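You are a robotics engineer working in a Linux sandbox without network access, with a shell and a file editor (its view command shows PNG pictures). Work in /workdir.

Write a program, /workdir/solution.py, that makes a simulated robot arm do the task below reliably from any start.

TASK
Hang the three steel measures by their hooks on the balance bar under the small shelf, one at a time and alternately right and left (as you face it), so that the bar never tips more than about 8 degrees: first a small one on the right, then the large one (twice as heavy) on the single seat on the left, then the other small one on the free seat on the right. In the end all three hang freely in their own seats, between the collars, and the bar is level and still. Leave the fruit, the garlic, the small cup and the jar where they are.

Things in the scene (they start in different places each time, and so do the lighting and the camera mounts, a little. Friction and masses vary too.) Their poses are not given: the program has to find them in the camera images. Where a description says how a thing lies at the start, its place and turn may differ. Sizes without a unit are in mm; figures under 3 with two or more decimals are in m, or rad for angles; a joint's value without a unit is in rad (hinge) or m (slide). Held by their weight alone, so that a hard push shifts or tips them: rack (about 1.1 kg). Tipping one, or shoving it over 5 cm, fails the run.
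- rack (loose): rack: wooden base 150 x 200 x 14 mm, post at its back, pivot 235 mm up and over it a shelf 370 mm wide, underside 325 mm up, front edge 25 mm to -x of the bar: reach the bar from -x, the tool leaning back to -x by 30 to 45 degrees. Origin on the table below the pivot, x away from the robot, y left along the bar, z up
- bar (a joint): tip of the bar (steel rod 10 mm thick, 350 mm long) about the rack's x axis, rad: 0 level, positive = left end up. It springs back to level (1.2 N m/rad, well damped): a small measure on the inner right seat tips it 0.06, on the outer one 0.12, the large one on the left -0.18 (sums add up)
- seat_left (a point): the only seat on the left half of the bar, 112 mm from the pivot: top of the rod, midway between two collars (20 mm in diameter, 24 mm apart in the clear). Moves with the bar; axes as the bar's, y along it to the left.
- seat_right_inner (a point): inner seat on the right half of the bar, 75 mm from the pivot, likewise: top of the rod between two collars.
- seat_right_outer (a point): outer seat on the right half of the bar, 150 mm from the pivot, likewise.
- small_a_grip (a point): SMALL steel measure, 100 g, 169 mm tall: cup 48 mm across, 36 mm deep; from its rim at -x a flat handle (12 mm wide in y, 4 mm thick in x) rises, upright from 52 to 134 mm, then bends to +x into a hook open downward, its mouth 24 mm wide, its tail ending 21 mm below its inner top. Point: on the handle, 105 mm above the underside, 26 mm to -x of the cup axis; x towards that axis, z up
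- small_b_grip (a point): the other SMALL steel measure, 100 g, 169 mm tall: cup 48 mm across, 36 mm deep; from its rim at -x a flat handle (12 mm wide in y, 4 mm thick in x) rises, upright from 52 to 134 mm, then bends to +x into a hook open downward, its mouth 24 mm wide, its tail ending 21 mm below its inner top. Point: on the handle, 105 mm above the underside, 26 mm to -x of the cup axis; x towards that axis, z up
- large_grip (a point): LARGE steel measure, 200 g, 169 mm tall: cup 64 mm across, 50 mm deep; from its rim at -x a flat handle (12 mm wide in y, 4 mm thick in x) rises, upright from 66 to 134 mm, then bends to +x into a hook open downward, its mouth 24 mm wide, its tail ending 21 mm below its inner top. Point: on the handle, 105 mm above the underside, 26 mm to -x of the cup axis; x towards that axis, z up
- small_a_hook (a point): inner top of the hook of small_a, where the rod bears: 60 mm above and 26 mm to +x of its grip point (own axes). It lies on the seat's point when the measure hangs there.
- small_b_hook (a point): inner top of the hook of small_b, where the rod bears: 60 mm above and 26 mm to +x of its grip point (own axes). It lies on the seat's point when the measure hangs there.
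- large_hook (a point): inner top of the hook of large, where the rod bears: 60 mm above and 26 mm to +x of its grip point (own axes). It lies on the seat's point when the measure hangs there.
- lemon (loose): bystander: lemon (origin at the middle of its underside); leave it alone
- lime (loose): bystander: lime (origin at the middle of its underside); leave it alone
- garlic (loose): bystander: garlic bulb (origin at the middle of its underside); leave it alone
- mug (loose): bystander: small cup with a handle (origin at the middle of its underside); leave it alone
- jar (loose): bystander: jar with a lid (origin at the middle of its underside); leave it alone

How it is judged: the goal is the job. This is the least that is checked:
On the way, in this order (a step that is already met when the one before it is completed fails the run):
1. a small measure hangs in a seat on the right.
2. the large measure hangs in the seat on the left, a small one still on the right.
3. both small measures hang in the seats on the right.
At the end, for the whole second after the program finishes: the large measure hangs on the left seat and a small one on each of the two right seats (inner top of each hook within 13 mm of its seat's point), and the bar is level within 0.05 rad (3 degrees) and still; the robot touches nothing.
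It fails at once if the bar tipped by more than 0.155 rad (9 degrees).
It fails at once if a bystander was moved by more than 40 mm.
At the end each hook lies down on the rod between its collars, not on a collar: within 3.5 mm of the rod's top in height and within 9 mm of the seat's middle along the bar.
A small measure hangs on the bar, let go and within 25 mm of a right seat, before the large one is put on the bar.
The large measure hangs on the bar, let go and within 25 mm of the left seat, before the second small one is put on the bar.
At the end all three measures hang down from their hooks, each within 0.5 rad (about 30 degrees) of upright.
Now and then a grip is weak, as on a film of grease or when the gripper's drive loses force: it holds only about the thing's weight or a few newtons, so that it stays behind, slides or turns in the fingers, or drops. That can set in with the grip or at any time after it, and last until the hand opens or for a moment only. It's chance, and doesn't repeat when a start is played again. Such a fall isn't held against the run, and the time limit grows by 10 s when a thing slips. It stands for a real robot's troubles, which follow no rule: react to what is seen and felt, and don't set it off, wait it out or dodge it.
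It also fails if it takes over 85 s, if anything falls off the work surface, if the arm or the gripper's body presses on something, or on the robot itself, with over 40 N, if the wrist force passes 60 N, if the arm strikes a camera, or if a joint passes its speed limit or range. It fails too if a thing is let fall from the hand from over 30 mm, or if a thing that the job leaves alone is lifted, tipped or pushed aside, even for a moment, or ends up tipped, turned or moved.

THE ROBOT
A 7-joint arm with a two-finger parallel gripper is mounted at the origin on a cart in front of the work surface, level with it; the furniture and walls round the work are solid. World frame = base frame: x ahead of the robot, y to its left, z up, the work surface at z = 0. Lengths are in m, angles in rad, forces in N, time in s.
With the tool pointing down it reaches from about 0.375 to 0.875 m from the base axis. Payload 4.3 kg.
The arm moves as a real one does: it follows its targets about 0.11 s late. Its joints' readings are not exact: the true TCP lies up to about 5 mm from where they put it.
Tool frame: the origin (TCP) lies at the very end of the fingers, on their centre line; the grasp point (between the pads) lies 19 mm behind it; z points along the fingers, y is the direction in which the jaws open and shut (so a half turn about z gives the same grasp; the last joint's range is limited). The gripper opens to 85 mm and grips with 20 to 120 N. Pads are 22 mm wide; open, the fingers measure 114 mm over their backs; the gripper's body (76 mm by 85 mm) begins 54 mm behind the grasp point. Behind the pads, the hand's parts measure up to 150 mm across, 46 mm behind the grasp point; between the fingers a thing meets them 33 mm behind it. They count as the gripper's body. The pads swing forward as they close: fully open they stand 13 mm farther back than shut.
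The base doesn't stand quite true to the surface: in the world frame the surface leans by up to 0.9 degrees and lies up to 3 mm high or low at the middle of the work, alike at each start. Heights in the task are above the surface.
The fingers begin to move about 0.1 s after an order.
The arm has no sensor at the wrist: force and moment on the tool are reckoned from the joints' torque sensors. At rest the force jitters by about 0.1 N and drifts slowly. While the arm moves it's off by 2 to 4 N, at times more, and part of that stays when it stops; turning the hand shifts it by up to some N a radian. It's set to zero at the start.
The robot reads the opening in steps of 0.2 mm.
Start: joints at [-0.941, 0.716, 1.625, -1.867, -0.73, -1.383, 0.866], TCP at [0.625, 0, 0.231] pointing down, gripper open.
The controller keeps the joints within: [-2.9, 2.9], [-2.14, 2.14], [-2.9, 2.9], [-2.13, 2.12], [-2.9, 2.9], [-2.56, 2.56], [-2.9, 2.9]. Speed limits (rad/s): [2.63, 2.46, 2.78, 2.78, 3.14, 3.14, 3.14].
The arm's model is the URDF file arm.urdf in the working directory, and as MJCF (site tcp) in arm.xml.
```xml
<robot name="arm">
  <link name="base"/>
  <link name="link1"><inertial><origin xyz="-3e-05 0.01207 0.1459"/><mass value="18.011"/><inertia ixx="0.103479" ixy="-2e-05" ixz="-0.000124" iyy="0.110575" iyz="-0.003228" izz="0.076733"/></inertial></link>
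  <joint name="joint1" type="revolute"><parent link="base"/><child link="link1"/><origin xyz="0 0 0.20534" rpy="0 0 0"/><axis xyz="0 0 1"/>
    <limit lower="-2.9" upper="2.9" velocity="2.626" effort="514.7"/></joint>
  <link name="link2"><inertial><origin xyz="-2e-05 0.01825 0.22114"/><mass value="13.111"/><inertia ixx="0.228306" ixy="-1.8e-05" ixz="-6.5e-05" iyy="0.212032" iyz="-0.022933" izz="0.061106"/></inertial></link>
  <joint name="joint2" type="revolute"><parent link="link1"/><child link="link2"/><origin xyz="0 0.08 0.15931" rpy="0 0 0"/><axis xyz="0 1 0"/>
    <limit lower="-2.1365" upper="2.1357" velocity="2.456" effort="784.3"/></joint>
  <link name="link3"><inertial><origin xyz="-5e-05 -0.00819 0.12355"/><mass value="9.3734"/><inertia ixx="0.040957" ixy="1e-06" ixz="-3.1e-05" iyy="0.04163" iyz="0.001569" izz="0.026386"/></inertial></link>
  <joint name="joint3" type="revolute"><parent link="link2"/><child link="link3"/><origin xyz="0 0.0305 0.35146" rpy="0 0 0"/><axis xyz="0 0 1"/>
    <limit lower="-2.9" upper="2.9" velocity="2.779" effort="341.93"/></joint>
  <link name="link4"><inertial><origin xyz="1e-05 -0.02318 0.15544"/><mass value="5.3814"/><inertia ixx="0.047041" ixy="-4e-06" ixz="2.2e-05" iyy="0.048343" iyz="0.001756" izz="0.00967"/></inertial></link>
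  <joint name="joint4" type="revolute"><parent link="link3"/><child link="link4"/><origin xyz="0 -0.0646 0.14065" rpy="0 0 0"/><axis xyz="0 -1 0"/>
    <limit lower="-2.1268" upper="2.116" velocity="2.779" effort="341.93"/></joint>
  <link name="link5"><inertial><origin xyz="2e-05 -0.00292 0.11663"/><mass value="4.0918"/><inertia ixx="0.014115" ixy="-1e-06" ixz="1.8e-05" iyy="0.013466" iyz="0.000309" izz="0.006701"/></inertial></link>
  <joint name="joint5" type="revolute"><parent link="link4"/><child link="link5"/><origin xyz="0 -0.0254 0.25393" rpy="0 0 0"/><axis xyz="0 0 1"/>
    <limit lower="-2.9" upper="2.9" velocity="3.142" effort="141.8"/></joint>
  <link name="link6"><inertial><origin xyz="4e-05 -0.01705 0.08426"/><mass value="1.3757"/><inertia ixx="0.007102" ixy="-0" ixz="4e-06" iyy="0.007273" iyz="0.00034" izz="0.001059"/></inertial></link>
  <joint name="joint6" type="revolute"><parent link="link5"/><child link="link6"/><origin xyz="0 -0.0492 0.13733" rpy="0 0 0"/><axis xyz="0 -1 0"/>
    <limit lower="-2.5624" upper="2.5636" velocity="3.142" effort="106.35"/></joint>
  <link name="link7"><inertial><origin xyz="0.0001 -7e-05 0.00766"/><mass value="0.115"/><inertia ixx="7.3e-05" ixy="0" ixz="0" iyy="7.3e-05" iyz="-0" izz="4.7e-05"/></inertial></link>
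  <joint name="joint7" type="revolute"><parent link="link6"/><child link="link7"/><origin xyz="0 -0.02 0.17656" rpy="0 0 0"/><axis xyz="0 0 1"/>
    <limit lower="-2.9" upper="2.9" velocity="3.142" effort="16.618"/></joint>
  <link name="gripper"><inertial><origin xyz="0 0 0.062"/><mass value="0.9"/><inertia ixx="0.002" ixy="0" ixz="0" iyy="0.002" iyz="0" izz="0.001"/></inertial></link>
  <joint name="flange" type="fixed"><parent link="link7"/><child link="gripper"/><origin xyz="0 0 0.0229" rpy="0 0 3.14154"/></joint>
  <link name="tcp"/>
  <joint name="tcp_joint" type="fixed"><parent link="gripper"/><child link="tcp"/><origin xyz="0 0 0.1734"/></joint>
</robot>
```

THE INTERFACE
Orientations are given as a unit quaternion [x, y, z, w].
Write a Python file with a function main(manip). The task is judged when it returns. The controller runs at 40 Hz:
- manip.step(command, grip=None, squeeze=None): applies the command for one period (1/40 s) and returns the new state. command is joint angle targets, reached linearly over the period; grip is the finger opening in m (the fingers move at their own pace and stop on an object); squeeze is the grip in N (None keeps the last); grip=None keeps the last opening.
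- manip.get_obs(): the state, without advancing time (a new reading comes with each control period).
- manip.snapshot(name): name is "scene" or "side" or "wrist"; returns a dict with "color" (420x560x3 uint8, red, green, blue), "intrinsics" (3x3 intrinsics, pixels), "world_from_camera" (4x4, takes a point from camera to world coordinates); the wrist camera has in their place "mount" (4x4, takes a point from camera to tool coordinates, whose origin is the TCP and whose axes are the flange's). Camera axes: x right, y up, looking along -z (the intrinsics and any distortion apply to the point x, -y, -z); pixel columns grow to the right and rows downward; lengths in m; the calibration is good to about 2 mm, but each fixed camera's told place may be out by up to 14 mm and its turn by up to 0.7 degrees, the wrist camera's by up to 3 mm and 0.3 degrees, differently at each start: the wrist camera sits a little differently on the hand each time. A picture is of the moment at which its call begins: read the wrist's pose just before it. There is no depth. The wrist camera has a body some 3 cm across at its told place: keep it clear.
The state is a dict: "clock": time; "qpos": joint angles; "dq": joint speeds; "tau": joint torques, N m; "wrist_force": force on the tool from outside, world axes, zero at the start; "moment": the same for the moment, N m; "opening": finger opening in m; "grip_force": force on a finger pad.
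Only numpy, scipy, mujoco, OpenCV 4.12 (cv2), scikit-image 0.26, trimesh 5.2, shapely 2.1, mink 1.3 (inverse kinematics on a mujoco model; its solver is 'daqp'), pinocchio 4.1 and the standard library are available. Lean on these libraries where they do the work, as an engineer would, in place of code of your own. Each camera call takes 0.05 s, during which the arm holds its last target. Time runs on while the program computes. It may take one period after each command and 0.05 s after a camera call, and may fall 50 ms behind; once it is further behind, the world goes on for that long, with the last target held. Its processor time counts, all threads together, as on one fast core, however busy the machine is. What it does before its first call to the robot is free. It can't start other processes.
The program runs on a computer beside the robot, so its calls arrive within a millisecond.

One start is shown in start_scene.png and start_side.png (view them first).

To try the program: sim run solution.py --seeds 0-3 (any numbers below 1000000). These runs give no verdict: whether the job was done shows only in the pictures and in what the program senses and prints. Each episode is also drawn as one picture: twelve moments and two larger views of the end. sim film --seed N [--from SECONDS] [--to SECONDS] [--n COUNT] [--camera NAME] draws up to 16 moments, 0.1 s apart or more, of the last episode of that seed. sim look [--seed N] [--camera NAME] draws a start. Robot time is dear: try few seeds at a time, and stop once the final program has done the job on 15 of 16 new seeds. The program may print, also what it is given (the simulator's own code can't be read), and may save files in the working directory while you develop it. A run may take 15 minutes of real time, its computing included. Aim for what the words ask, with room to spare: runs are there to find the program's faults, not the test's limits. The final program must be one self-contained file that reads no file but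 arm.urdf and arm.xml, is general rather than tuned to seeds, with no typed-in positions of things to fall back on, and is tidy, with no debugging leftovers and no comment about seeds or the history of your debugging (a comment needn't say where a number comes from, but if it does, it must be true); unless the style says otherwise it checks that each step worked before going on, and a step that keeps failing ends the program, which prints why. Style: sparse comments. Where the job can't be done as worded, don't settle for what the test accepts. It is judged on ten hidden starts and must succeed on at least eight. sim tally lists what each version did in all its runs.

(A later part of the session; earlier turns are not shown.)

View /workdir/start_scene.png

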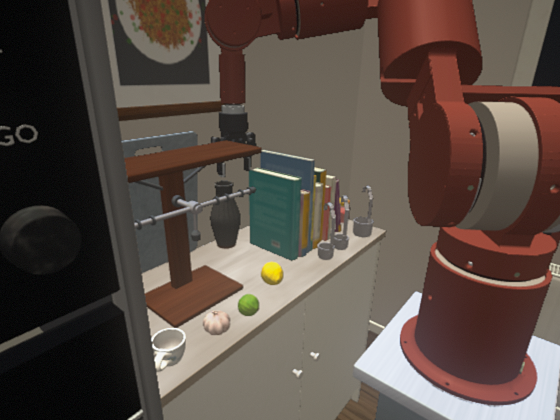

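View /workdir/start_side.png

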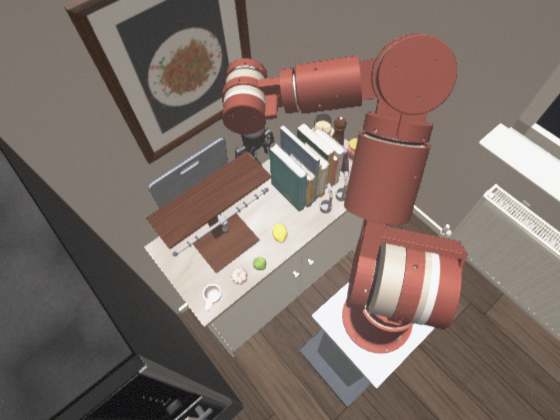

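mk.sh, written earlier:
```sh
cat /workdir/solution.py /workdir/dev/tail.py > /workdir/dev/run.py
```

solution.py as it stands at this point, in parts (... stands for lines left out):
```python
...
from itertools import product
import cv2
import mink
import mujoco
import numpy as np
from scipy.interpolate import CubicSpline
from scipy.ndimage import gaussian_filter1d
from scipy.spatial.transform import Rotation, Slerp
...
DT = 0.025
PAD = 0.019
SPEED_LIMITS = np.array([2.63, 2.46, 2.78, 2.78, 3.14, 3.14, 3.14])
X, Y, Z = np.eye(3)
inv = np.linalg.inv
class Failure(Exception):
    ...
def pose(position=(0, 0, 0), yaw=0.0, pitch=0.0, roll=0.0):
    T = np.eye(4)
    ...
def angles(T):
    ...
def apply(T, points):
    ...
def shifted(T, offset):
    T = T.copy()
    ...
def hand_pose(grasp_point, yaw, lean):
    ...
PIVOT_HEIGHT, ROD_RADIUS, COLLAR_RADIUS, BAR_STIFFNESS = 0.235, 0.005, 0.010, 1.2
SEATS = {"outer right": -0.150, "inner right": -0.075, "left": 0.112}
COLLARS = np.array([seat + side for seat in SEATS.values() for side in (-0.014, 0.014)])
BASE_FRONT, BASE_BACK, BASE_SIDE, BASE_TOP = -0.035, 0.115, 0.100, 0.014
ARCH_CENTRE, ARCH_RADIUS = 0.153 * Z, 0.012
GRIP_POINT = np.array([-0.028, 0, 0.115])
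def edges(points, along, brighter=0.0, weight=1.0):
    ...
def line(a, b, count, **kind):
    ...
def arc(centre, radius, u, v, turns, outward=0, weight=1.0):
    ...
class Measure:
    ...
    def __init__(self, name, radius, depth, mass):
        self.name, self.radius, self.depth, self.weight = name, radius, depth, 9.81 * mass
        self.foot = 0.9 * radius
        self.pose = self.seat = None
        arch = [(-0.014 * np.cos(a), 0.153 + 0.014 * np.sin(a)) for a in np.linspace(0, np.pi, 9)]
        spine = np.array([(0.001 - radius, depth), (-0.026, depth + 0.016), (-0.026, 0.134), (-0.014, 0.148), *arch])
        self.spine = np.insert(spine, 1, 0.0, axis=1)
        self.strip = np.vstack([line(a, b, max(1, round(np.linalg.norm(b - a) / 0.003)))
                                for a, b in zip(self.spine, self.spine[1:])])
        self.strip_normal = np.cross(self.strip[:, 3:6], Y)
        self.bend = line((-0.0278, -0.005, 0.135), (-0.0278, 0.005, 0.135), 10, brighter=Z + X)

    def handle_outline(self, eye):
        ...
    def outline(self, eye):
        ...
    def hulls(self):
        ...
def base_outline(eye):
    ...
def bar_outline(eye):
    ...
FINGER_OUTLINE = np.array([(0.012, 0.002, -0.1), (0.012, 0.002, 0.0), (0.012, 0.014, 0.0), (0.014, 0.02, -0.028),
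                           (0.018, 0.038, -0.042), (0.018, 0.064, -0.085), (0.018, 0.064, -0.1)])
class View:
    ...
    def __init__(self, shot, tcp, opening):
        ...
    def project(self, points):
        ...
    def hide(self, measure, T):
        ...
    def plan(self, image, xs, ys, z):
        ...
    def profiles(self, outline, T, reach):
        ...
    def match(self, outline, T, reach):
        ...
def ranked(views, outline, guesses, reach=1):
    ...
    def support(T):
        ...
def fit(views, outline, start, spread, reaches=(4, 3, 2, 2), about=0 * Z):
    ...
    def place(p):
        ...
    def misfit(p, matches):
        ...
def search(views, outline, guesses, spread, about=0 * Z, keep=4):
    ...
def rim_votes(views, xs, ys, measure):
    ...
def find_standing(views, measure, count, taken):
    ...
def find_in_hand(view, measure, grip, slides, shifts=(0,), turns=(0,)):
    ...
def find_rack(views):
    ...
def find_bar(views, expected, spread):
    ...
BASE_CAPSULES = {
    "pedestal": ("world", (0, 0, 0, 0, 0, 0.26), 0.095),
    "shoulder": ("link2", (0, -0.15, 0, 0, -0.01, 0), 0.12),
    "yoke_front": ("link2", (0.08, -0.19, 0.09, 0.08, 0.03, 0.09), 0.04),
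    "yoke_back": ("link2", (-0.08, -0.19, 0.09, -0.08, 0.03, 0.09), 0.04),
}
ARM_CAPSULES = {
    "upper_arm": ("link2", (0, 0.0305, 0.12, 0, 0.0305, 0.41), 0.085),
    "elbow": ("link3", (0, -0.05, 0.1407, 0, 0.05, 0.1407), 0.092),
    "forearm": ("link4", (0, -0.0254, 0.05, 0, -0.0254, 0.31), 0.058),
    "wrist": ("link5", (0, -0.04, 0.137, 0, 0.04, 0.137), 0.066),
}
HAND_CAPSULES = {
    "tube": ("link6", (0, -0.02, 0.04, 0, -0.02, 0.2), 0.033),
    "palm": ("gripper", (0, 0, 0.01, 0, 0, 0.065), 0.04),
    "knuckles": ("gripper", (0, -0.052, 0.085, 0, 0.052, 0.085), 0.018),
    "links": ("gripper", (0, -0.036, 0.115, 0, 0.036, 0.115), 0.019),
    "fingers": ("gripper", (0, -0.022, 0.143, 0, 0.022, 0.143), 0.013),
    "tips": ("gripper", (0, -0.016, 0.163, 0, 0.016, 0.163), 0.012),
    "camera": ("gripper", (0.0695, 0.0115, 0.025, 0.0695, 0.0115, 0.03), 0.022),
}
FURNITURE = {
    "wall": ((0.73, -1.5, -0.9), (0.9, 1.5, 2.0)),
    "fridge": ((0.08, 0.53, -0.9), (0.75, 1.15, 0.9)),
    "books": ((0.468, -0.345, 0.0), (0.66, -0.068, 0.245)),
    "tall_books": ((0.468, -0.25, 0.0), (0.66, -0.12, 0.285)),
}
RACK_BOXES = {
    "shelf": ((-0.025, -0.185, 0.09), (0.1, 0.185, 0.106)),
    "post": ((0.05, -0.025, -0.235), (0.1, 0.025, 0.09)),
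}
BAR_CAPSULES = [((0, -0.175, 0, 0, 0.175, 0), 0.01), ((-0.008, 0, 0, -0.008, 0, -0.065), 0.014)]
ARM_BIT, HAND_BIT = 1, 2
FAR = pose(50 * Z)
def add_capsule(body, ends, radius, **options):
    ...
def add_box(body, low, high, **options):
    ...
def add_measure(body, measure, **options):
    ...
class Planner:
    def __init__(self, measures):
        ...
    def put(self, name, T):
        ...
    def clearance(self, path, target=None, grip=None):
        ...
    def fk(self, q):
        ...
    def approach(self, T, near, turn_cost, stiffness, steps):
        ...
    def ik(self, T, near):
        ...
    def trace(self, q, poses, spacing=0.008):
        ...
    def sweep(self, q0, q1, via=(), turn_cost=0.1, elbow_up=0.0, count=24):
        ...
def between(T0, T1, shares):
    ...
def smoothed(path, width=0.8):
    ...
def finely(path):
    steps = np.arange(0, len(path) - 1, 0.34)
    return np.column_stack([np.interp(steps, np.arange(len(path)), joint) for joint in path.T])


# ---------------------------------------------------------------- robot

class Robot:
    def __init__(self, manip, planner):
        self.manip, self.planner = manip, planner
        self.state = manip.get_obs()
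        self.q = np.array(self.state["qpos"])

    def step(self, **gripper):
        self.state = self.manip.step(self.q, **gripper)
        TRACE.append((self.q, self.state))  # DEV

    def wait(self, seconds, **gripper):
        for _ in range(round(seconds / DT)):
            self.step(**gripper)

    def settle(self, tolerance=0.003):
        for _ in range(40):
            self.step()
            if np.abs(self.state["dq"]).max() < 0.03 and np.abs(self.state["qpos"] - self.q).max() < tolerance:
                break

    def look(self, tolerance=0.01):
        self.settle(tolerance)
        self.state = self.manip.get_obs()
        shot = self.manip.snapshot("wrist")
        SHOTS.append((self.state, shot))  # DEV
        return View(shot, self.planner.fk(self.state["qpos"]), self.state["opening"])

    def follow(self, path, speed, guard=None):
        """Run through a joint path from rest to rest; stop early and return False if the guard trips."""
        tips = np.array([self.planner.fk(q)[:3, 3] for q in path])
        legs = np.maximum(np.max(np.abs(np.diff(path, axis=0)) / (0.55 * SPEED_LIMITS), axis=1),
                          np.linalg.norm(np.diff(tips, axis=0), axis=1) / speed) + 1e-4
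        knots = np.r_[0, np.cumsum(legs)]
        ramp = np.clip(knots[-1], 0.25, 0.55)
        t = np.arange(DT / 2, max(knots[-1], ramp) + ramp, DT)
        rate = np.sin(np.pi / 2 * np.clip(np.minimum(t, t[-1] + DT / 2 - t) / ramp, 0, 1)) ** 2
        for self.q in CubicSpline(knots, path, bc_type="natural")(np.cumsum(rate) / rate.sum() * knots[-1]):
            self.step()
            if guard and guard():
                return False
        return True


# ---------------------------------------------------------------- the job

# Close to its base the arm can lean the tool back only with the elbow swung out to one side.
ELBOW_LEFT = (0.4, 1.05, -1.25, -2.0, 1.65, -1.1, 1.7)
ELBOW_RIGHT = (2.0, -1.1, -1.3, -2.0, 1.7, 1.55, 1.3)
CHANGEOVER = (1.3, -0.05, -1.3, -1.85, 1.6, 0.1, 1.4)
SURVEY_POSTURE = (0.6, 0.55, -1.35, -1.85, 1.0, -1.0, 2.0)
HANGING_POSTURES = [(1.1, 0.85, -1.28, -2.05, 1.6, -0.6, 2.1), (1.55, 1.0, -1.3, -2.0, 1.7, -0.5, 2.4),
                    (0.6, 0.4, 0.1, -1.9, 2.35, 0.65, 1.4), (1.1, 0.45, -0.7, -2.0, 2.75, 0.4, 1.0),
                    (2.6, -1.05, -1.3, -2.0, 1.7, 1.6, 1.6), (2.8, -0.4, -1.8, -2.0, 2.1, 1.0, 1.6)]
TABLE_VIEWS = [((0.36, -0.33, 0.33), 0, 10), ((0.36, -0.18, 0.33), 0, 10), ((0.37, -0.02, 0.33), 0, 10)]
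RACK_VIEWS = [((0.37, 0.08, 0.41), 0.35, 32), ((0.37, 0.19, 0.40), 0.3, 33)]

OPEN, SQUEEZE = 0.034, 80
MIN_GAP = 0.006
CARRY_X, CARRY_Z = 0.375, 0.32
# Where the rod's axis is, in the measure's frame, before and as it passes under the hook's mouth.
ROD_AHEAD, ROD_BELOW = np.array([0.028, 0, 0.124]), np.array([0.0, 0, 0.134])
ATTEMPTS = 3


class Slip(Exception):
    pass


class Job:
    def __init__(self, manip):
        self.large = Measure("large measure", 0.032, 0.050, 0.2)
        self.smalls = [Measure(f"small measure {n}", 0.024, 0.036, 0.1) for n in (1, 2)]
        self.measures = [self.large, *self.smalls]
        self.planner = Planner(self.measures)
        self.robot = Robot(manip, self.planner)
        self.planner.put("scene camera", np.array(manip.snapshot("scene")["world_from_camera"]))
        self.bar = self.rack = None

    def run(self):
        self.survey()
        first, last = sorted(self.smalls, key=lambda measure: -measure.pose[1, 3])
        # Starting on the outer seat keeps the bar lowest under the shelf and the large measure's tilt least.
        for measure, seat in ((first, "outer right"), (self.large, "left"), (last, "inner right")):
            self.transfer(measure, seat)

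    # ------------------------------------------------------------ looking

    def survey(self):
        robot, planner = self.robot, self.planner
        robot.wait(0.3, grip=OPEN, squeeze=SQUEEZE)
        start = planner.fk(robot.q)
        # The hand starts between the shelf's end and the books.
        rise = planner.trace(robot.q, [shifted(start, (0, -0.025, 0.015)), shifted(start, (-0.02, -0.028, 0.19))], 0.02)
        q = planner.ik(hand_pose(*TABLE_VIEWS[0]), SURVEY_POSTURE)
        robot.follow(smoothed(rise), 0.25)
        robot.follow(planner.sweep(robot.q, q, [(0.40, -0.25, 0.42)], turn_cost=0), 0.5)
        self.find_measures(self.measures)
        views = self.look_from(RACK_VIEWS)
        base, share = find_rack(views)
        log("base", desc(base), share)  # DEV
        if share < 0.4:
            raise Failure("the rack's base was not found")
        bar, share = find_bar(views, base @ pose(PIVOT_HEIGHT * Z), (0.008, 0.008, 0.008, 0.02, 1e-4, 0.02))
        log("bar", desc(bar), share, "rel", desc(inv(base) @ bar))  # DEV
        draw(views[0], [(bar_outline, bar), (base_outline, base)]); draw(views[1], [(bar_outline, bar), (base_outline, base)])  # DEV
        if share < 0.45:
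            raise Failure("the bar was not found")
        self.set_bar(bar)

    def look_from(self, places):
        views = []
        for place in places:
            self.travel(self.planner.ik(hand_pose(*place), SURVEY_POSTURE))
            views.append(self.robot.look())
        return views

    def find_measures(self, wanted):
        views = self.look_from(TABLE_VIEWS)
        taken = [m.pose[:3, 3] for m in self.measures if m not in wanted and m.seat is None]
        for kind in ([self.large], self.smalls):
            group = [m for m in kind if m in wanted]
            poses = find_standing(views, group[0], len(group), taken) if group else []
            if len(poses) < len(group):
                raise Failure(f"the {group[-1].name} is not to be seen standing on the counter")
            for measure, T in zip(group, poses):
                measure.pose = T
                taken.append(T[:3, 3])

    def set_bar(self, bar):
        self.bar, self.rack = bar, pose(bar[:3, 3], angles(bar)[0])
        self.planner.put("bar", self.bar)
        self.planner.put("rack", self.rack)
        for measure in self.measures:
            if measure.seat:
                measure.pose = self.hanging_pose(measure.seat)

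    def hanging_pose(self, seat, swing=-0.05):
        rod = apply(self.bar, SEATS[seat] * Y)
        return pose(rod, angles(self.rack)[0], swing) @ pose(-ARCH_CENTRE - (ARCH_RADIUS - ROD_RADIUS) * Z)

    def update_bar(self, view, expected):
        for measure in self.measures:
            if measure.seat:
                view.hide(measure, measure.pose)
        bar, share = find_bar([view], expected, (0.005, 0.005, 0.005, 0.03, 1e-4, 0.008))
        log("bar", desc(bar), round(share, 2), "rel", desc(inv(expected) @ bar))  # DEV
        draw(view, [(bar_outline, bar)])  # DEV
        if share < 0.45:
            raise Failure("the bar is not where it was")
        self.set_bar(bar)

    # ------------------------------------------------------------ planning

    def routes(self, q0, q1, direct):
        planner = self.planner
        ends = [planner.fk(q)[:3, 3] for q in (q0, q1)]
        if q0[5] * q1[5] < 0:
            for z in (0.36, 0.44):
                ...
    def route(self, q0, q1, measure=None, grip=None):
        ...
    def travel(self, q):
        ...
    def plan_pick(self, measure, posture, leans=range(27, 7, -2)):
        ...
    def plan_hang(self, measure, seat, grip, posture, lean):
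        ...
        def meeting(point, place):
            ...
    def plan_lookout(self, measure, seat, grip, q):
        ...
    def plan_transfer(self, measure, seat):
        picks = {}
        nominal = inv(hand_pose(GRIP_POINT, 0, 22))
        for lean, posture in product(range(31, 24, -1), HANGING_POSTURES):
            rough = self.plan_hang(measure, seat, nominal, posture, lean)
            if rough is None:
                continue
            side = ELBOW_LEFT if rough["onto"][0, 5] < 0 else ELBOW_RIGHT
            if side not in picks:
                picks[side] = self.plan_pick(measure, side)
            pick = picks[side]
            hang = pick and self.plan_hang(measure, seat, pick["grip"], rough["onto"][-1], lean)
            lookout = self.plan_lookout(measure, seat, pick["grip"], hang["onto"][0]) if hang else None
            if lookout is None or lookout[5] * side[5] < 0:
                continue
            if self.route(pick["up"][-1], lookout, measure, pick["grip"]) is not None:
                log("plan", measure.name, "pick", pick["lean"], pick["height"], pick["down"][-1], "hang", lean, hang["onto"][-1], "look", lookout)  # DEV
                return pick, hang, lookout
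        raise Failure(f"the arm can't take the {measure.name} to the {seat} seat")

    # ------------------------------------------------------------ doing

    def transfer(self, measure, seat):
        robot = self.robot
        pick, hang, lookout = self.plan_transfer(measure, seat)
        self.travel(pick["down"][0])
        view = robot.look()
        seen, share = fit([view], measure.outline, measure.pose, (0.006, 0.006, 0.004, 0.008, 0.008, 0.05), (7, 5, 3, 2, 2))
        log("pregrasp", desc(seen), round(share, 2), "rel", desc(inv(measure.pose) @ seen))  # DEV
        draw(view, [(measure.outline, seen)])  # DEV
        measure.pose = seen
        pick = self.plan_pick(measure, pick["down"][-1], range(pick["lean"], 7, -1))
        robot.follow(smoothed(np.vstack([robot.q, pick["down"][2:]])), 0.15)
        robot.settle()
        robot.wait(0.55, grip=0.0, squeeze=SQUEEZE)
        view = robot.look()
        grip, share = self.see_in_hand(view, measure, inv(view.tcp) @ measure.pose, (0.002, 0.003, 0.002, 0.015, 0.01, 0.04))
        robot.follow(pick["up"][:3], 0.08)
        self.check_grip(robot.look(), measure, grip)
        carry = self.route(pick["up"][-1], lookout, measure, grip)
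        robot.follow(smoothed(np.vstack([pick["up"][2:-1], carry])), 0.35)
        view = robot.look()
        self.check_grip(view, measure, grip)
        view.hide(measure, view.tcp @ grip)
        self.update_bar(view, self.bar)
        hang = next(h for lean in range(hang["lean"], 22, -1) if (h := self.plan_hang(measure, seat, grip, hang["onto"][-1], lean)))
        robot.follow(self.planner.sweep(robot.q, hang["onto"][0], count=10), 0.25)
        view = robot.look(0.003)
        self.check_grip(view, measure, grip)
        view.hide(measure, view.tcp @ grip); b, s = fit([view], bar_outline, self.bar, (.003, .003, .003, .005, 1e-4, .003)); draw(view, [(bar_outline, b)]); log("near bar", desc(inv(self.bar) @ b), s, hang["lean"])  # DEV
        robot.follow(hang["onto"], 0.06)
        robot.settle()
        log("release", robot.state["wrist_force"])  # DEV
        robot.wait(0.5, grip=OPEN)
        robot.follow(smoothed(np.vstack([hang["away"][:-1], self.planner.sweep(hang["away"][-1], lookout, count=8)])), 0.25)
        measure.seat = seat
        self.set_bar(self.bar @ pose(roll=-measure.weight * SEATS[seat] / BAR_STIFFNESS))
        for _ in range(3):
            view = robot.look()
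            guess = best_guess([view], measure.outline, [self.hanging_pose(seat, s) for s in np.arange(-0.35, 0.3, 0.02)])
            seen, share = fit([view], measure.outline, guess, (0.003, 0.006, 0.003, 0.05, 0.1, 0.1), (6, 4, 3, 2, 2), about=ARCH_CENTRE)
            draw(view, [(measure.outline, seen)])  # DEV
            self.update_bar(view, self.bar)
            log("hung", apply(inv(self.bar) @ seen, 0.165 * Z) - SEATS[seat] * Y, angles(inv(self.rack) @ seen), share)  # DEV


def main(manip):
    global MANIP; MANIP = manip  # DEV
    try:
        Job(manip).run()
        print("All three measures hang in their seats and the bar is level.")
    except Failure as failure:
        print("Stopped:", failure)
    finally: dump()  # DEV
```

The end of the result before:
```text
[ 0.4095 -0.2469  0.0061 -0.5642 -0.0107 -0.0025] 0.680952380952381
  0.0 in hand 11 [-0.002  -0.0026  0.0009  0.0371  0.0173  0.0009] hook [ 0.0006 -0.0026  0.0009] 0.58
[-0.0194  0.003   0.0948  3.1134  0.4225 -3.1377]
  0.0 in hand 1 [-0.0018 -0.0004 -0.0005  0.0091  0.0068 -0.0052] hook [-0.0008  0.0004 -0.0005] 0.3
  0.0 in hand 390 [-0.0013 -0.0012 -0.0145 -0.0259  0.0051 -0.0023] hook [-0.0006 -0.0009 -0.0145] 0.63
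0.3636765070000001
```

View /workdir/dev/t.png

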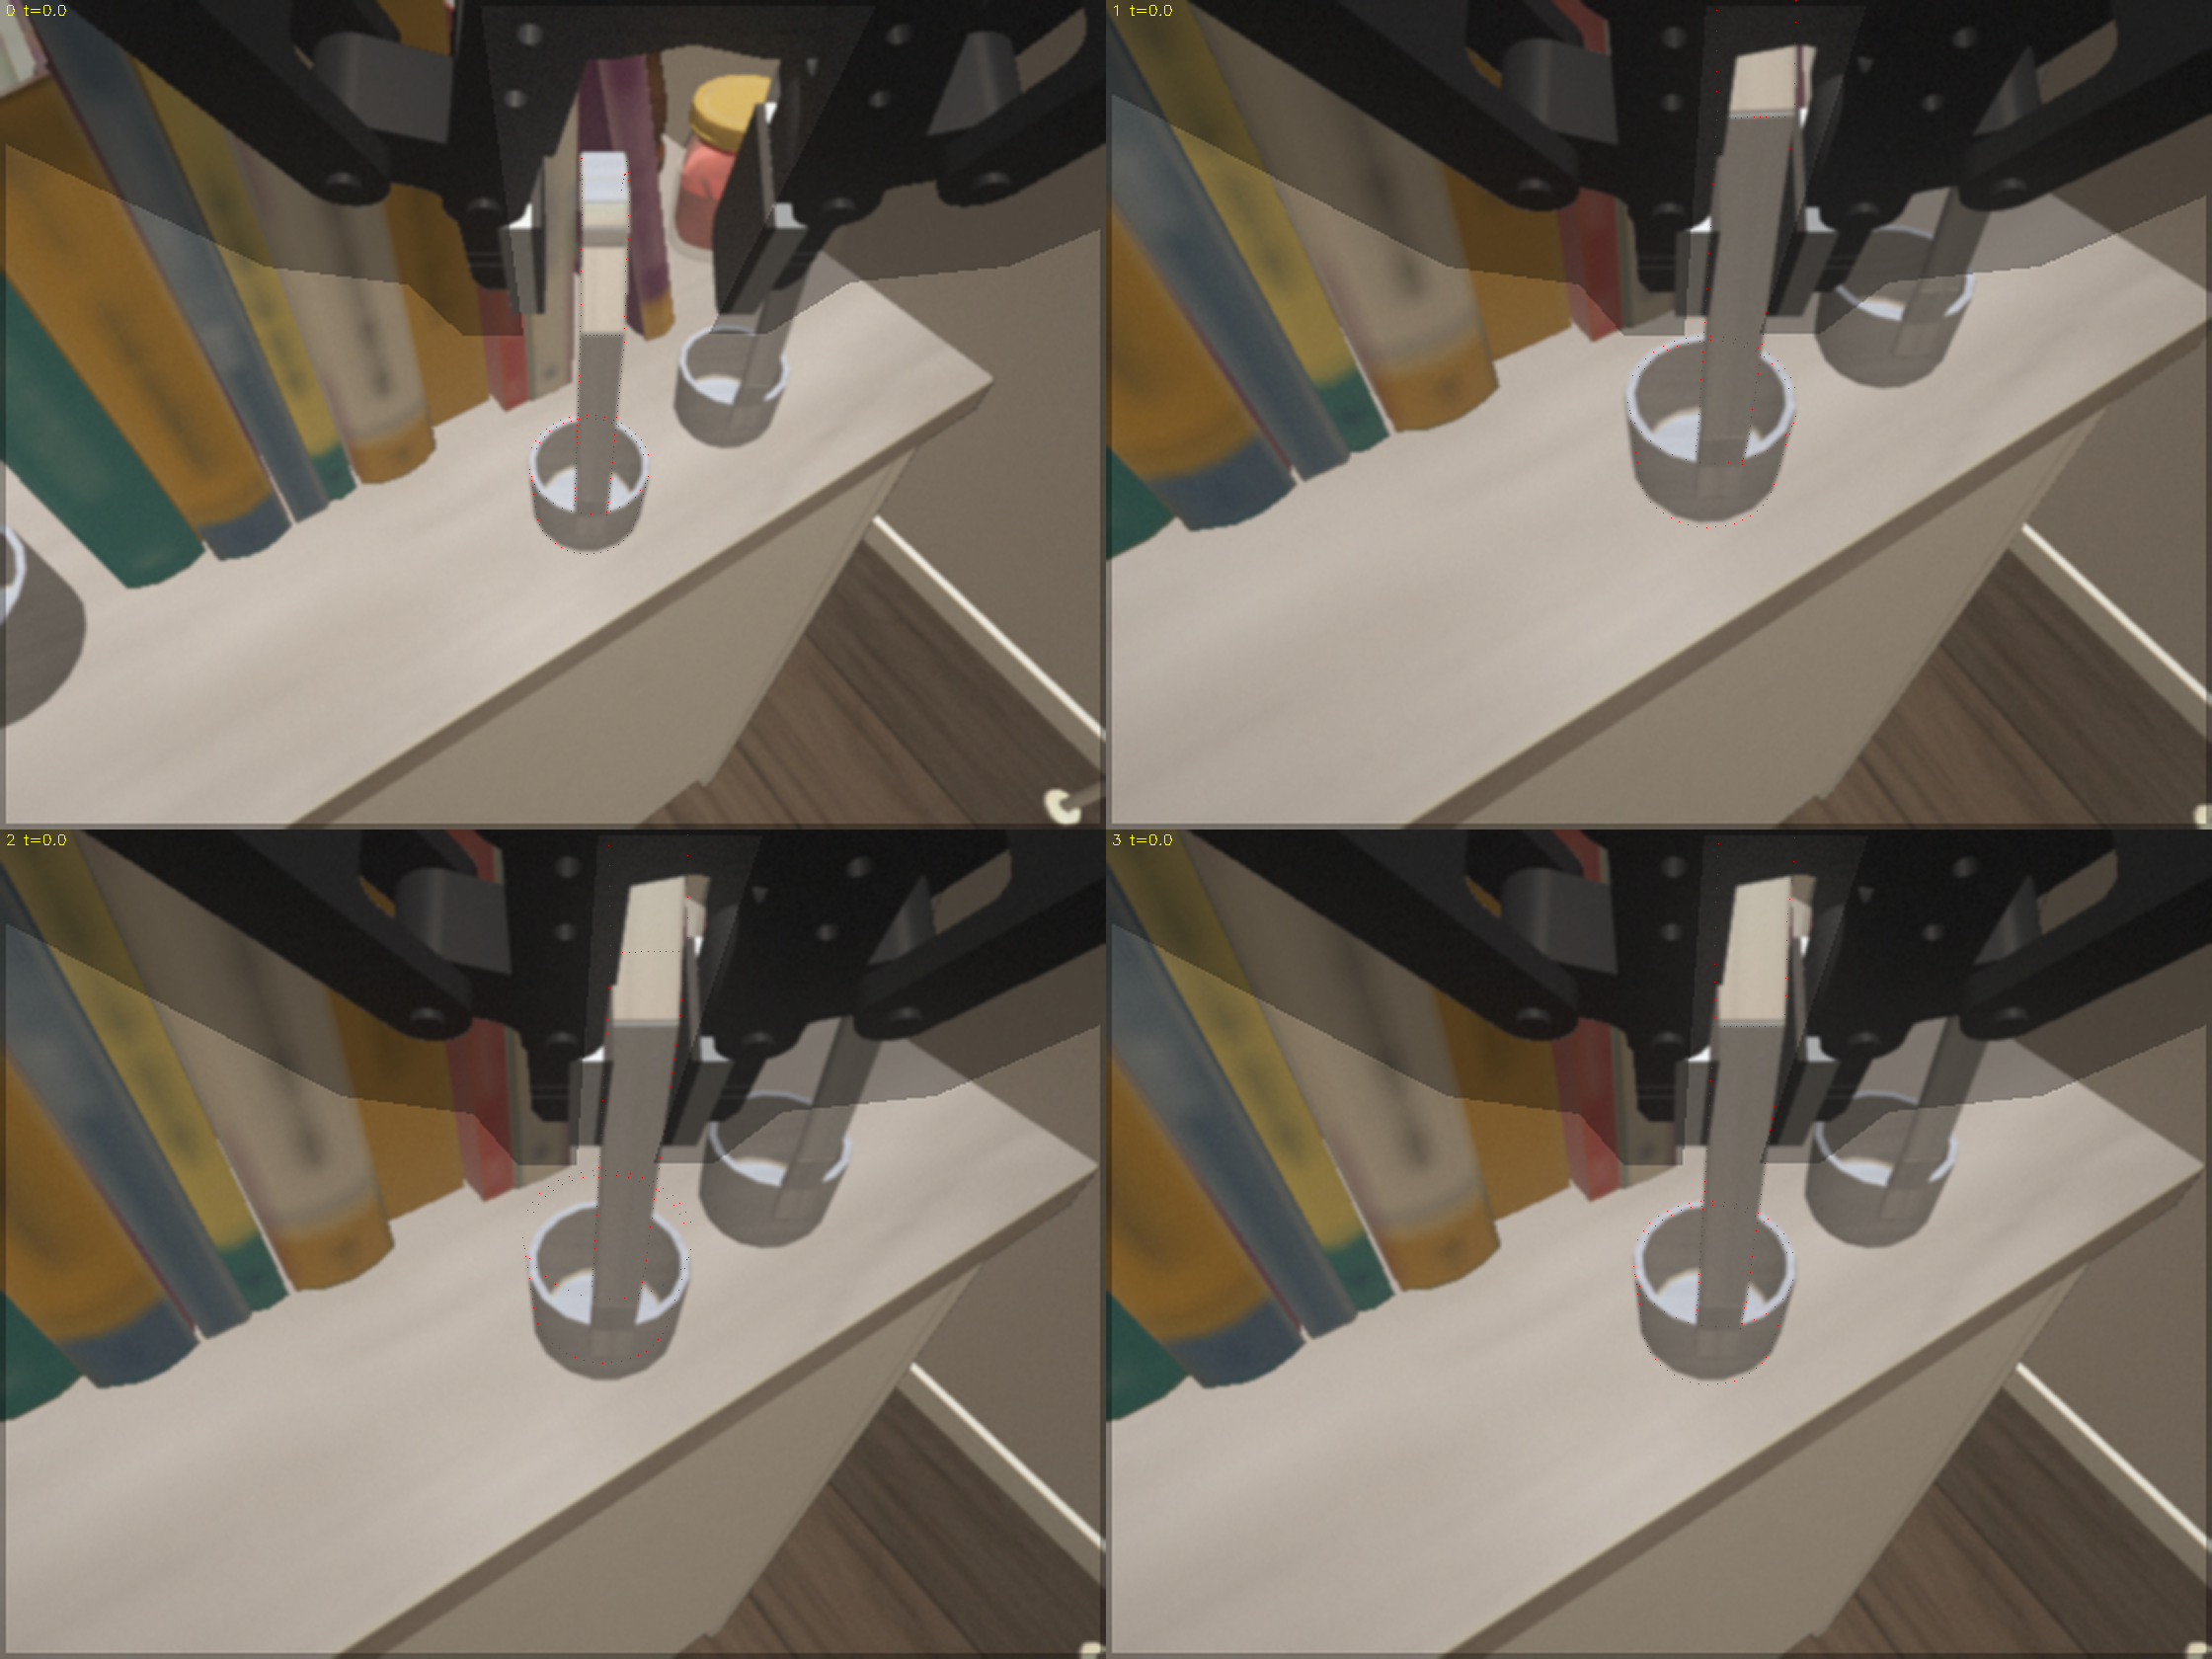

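```bash
cd /workdir; python - <<'E'
s=open('solution.py').read()
def rep(a,b,n=1):
    global s
    assert s.count(a)>=1,a
    s=s.replace(a,b)
def block(a,b,new):
    global s
    i=s.index(a);j=s.index(b,i);s=s[:i]+new+s[j:]
rep("self.foot = 0.9 * radius","self.foot = radius - 0.0035")
rep("self.bar = self.rack = None","self.bar = self.rack = self.grip = None")
rep("""            self.transfer(measure, seat)
""","""            self.transfer(measure, seat)
        self.check_balance()
""")
rep("SURVEY_POSTURE = (0.6, 0.55, -1.35, -1.85, 1.0, -1.0, 2.0)","SURVEY_LEFT = (0.6, 0.55, -1.35, -1.85, 1.0, -1.0, 2.0)\nSURVEY_RIGHT = (1.9, -0.8, -1.3, -1.8, 2.2, 1.4, 0.6)")
rep("TABLE_VIEWS[0]), SURVEY_POSTURE)","TABLE_VIEWS[0]), SURVEY_LEFT)")
rep("            self.travel(self.planner.ik(hand_pose(*place), SURVEY_POSTURE))","            self.travel(self.planner.ik(hand_pose(*place), SURVEY_LEFT if self.robot.q[5] < 0 else SURVEY_RIGHT))")
rep("""    # ------------------------------------------------------------ planning
""",'''    def see_standing(self, measure):
        view = self.robot.look()
        seen, share = fit([view], measure.outline, measure.pose, NEAR_STANDING, (7, 5, 3, 2, 2))
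        if share < SURE:
            shifts = np.arange(-0.016, 0.017, 0.004)
            guesses = [measure.pose @ pose((x, y, 0), yaw) for x, y, yaw in product(shifts, shifts, (-0.2, 0, 0.2))]
            seen, share = search([view], measure.outline, guesses, NEAR_STANDING)
        log("pregrasp", desc(seen), round(share, 2), "rel", desc(inv(measure.pose) @ seen)); draw(view, [(measure.outline, seen)])  # DEV
        if share < SEEN:
            raise Mishap("it is not where it was")
        measure.pose = seen

    def see_held(self, measure):
        """Take a picture and bring the grip up to date; returns the picture and how far the measure has moved."""
        view = self.robot.look()
        if self.hand_is_empty():
            raise Mishap("it fell out of the hand")
        seen, share = find_in_hand(view, measure, self.grip, (0,))
        if share < SURE:
            seen, share = find_in_hand(view, measure, self.grip, np.arange(0, 0.05, 0.004),
                                       turns=np.arange(-0.24, 0.6, 0.03))
        if share < SEEN:
            raise Mishap("it is not to be seen in the hand")
        ends = np.array([0 * Z, ARCH_CENTRE])
        moved = np.linalg.norm(apply(seen, ends) - apply(self.grip, ends), axis=1).max()
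        self.grip = seen
        view.hide(measure, view.tcp @ seen)
        return view, moved

    def see_hanging(self, view, measure):
        """The swing of a hung measure and its hook's offset from the seat, in the bar's frame."""
        guesses = [self.hanging_pose(measure.seat, swing) for swing in np.arange(-0.4, 0.35, 0.02)]
        seen, share = search([view], measure.outline, guesses, (0.003, 0.005, 0.003, 0.04, 0.05, 0.1), ARCH_CENTRE)
        offset = apply(inv(self.bar) @ seen, ARCH_CENTRE + ARCH_RADIUS * Z) - (0, SEATS[measure.seat], ROD_RADIUS)
        log("hung", measure.seat, offset, angles(inv(self.rack) @ seen), round(share, 2)); draw(view, [(measure.outline, seen)])  # DEV
        if share < SEEN:
            raise Failure(f"the {measure.name} is not to be seen hanging in the {measure.seat} seat")
        return angles(inv(self.rack) @ seen)[1], offset

    def hand_is_empty(self):
        return self.robot.state["opening"] < 0.006

    def grip_is_weak(self):
        return self.robot.state["grip_force"] < SQUEEZE / 2

    # ------------------------------------------------------------ planning
''')
rep("ATTEMPTS = 3\n","ATTEMPTS = 4\nSEEN, SURE = 0.42, 0.52\nNEAR_STANDING = (0.006, 0.006, 0.004, 0.008, 0.008, 0.06)\n")
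rep("class Slip(Exception):\n    pass","class Mishap(Exception):\n    \"\"\"Something went wrong that another attempt may mend.\"\"\"")
block("    def transfer(","def main(",'''    def transfer(self, measure, seat):
        for _ in range(ATTEMPTS):
            pick, hang, lookout = self.plan_transfer(measure, seat)
            try:
                pick = self.grasp(measure, pick)
                self.carry(measure, pick, lookout)
                self.hang(measure, seat, hang, lookout)
                return self.check_hung(measure, seat)
            except Mishap as mishap:
                print(f"{measure.name}: {mishap}; trying again")
                log("mishap")  # DEV
                self.recover(measure, pick)
        raise Failure(f"the {measure.name} could not be hung in {ATTEMPTS} attempts")

    def grasp(self, measure, pick):
        robot = self.robot
        self.travel(pick["down"][0])
        self.see_standing(measure)
        pick = self.plan_pick(measure, pick["down"][-1], range(pick["lean"], 7, -1))
        if pick is None:
            raise Mishap("it is out of reach")
        robot.follow(smoothed(np.vstack([robot.q, pick["down"][2:]])), 0.15)
        robot.settle()
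        robot.wait(0.35, grip=0.0)
        view = robot.look()
        self.grip = inv(view.tcp) @ measure.pose
        seen, share = find_in_hand(view, measure, self.grip, (0,), np.arange(-0.005, 0.0051, 0.001))
        if share < SEEN or not 0.008 < robot.state["opening"] < 0.014:
            raise Mishap("the fingers missed the handle")
        self.grip = seen
        return pick

    def carry(self, measure, pick, lookout):
        robot = self.robot
        way = self.route(pick["up"][-1], lookout, measure, self.grip)
        if way is None:
            raise Mishap("the way to the bar is blocked")
        held = not self.grip_is_weak() and robot.follow(pick["up"][:3], 0.08, self.grip_is_weak)
        if not held or self.see_held(measure)[1] > 0.003:
            raise Mishap("the grip is weak")

        def trouble():
            low = (self.planner.fk(robot.q) @ self.grip)[2, 3] < measure.pose[2, 3] + 0.075
            return self.hand_is_empty() or (low and self.grip_is_weak())

        if not robot.follow(smoothed(np.vstack([pick["up"][2:-1], way])), 0.4, trouble):
            raise Mishap("the grip gave way")

    def hang(self, measure, seat, hang, lookout):
        robot, planner = self.robot, self.planner
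        self.update_bar(self.see_held(measure)[0], self.bar)
        for _ in range(3):
            plans = (self.plan_hang(measure, seat, self.grip, hang["onto"][-1], lean) for lean in HANGING_LEANS)
            hang = next(filter(None, plans), None)
            path = hang and planner.sweep(robot.q, hang["onto"][0], count=10)
            if hang is None or planner.clearance(path, measure, self.grip) < 0:
                break
            robot.follow(path, 0.3)
            view, moved = self.see_held(measure)
            b, s = fit([view], bar_outline, self.bar, (.003, .003, .003, .005, 1e-4, .003)); draw(view, [(bar_outline, b)]); log("near bar", desc(inv(self.bar) @ b), round(s, 2), hang["lean"], moved)  # DEV
            if moved < 0.003:
                robot.settle()
                if not robot.follow(hang["onto"], 0.07, self.pushes(8)):
                    raise Failure(f"the {measure.name} ran into the rack")
                robot.settle()
                robot.wait(0.45, grip=OPEN)
                self.grip = None
                back = planner.sweep(hang["away"][-1], lookout, count=8)
                robot.follow(smoothed(np.vstack([hang["away"][:-1], back])), 0.3)
                return
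        raise Mishap("it has slid in the fingers")

    def pushes(self, limit):
        """A guard that trips when the force on the tool departs from its present reading."""
        rest = np.array(self.robot.state["wrist_force"])
        return lambda: np.linalg.norm(self.robot.state["wrist_force"] - rest) > limit

    def check_hung(self, measure, seat):
        measure.seat = seat
        before, tilt = self.bar, -measure.weight * SEATS[seat] / BAR_STIFFNESS
        self.set_bar(before @ pose(roll=tilt))
        view = self.robot.look()
        self.update_bar(view, self.bar)
        if not 0.5 < angles(inv(before) @ self.bar)[2] / tilt < 1.6:
            raise Failure(f"the bar did not tip under the {measure.name}")
        offset = self.see_hanging(view, measure)[1]
        if abs(offset[1]) > 0.009 or abs(offset[2]) > 0.006:
            raise Failure(f"the hook of the {measure.name} is not down between the collars of the {seat} seat")

    def check_balance(self):
        for _ in range(6):  # DEV
            self.robot.wait(0.1); self.see_hanging(self.robot.look(), [m for m in self.measures if m.seat == "inner right"][0])  # DEV
        self.robot.wait(1.0)
        self.update_bar(self.robot.look(), self.bar)
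        if abs(angles(self.bar)[2]) > 0.05:
            raise Failure("all three measures hang, but the bar is not level")

    def recover(self, measure, pick):
        """Stand the measure back in its place if it is still in the hand, otherwise look for it."""
        robot, planner = self.robot, self.planner
        try:
            if self.grip is None:
                raise Mishap
            self.put_down(measure, pick)
            lost = False
        except Mishap:
            lost = True
        robot.wait(0.4, grip=OPEN)
        self.grip = None
        back = planner.trace(robot.q, [planner.fk(robot.q) @ pose(-0.085 * Z)], 0.012)
        if back is not None:
            robot.follow(back, 0.2)
        if lost:
            measure.pose = None
            self.find_measures([measure])

    def put_down(self, measure, pick):
        robot, planner = self.robot, self.planner
        self.see_held(measure)
        if np.linalg.norm(planner.fk(robot.q)[:2, 3] - planner.fk(pick["up"][-1])[:2, 3]) > 0.03:
            way = self.route(robot.q, pick["up"][-1], measure, self.grip)
            if way is None:
                raise Failure(f"found no way back with the slipping {measure.name}")
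            robot.follow(way, 0.4, self.hand_is_empty)
            self.see_held(measure)
        now = planner.fk(robot.q) @ self.grip
        yaw, pitch, roll = angles(now)
        for tilt, turn in product((0, 0.5, 1), (0, 0.4, -0.4, 0.8, -0.8)):
            spot = measure.pose[:3, 3] + (measure.foot * abs(np.sin(tilt * pitch)) - 0.0005) * Z
            landed = pose(spot, yaw + turn, tilt * pitch, roll) @ inv(self.grip)
            height = max(now[2, 3] - spot[2], 0.001)
            path = planner.trace(robot.q, [shifted(landed, min(height, 0.02) * Z), landed])
            if path is not None and planner.clearance(path, measure, self.grip) > 0:
                robot.follow(path, 0.08, self.pushes(7))
                robot.settle()
                measure.pose = pose(measure.pose[:3, 3], yaw + turn)
                return
        raise Failure(f"found no way to put the slipping {measure.name} down")


''')
rep("product(range(31, 24, -1), HANGING_POSTURES)","product(HANGING_LEANS, HANGING_POSTURES)")
rep("MIN_GAP = 0.006\n","MIN_GAP = 0.006\nHANGING_LEANS = range(31, 24, -1)\n")
open('solution.py','w').write(s)
E
sed -i 's/SURVEY_POSTURE/SURVEY_LEFT/' dev/plantest.py; sh dev/mk.sh; sim run dev/run.py --seeds 15
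```

```text
seed 15: ran (21.14 s, 0.54 s of it while the program computed)
  peaks (forces smoothed over 0.04 s; joint_speed as a share of its limit): {'wrist_N': 2.87, 'joint_speed': 0.57}
  printed:
      6.7 standing large measure [(array([ 0.4723, -0.0248,  0.0062, -0.2183, -0.0004, -0.0055]), np.float64(0.71)), (array([ 0.4065,  0.0416, -0.0034, -0.6268,  0.0049,  0.0065]), np.float64(0.16)), (array([ 0.5546, -0.4484,  0.0006, -2.2551, -0.004 ,  0.001 ]), np.float64(0.23))]
      6.8 standing small measure 1 [(array([ 0.409 , -0.2465,  0.007 , -0.5699, -0.005 , -0.0056]), np.float64(0.72)), (array([ 0.4078,  0.152 , -0.0042,  2.1585,  0.0016, -0.0086]), np.float64(0.27)), (array([ 0.4192, -0.3292,  0.0085, -0.4794, -0.0054, -0.0028]), np.float64(0.75)), (array([ 0.4091,  0.034 ,  0.0023,  1.4663,  0.0017, -0.0009]), np.float64(0.19))]
      8.8 base [ 0.5063  0.2282  0.0011 -0.0256  0.0045  0.0013] 0.9013157894736842
      8.9 bar [ 0.5057  0.2271  0.2424 -0.0228  0.0044  0.0191] 0.7796052631578947 rel [-0.0017 -0.0008  0.2412  0.0028 -0.0001  0.0178]
      8.9 plan small measure 2 pick 23 0 [ 0.2156  1.1424 -1.2623 -2.0774  1.7597 -0.9866  1.7507] hang 31 [ 1.0208  0.8975 -1.1578 -2.0551  1.6588 -0.6254  2.0055] look [ 1.5551  0.9841 -1.7368 -2.004   1.2408 -0.9827  2.6037]
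      8.9   route rejected 0.06024482680113541 (-0.002, ['elbow', 'fridge'])
     10.7 pregrasp [ 0.4094 -0.247   0.0052 -0.5675 -0.0052 -0.003 ] 0.75 rel [ 0.0006 -0.0001 -0.0018  0.0025 -0.0002  0.0025]
     12.3 in hand 11 [-0.0012 -0.0022  0.0013  0.0336  0.0096  0.011 ] hook [ 0.0003 -0.0039  0.0013] 0.57
     12.9 in hand 1 [-0.0001  0.0005 -0.0006  0.026   0.0065 -0.0017] hook [ 0.0009  0.0008 -0.0006] 0.6
     15.0 in hand 1 [-0.0069 -0.0002 -0.0026 -0.0061  0.0531 -0.0017] hook [ 0.0012 -0.     -0.0028] 0.45
     15.1 in hand 364 [-0.0068 -0.0014 -0.0049 -0.0401  0.0616 -0.0058] hook [ 0.0026 -0.0009 -0.0052] 0.54
     15.1 bar [ 0.5036  0.2275  0.2423 -0.0254  0.0044  0.0122] 0.84 rel [-0.0021  0.0003 -0.0001 -0.0027 -0.     -0.0069]
     16.4 in hand 1 [ 0.     -0.0005 -0.0003 -0.0124  0.0033 -0.0048] hook [ 0.0005  0.0002 -0.0003] 0.63
     16.4 near bar [-0. -0.  0. -0.  0. -0.] 0.0 31 0.0006521080489711145
     19.8 bar [ 0.5036  0.2279  0.2421 -0.0253  0.0044  0.1259] 0.78 rel [ 0.      0.0004 -0.0003  0.0001  0.     -0.0089]
     19.8 hung outer right [-0.0022  0.0031 -0.0013] [ 0.0104 -0.4002 -0.0027] 0.05
    Stopped: the small measure 2 is not to be seen hanging in the outer right seat
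     19.8 end
    saved 1
seed 15 drawn, picture: /workdir/pics/film_7_15.png
1 run
```

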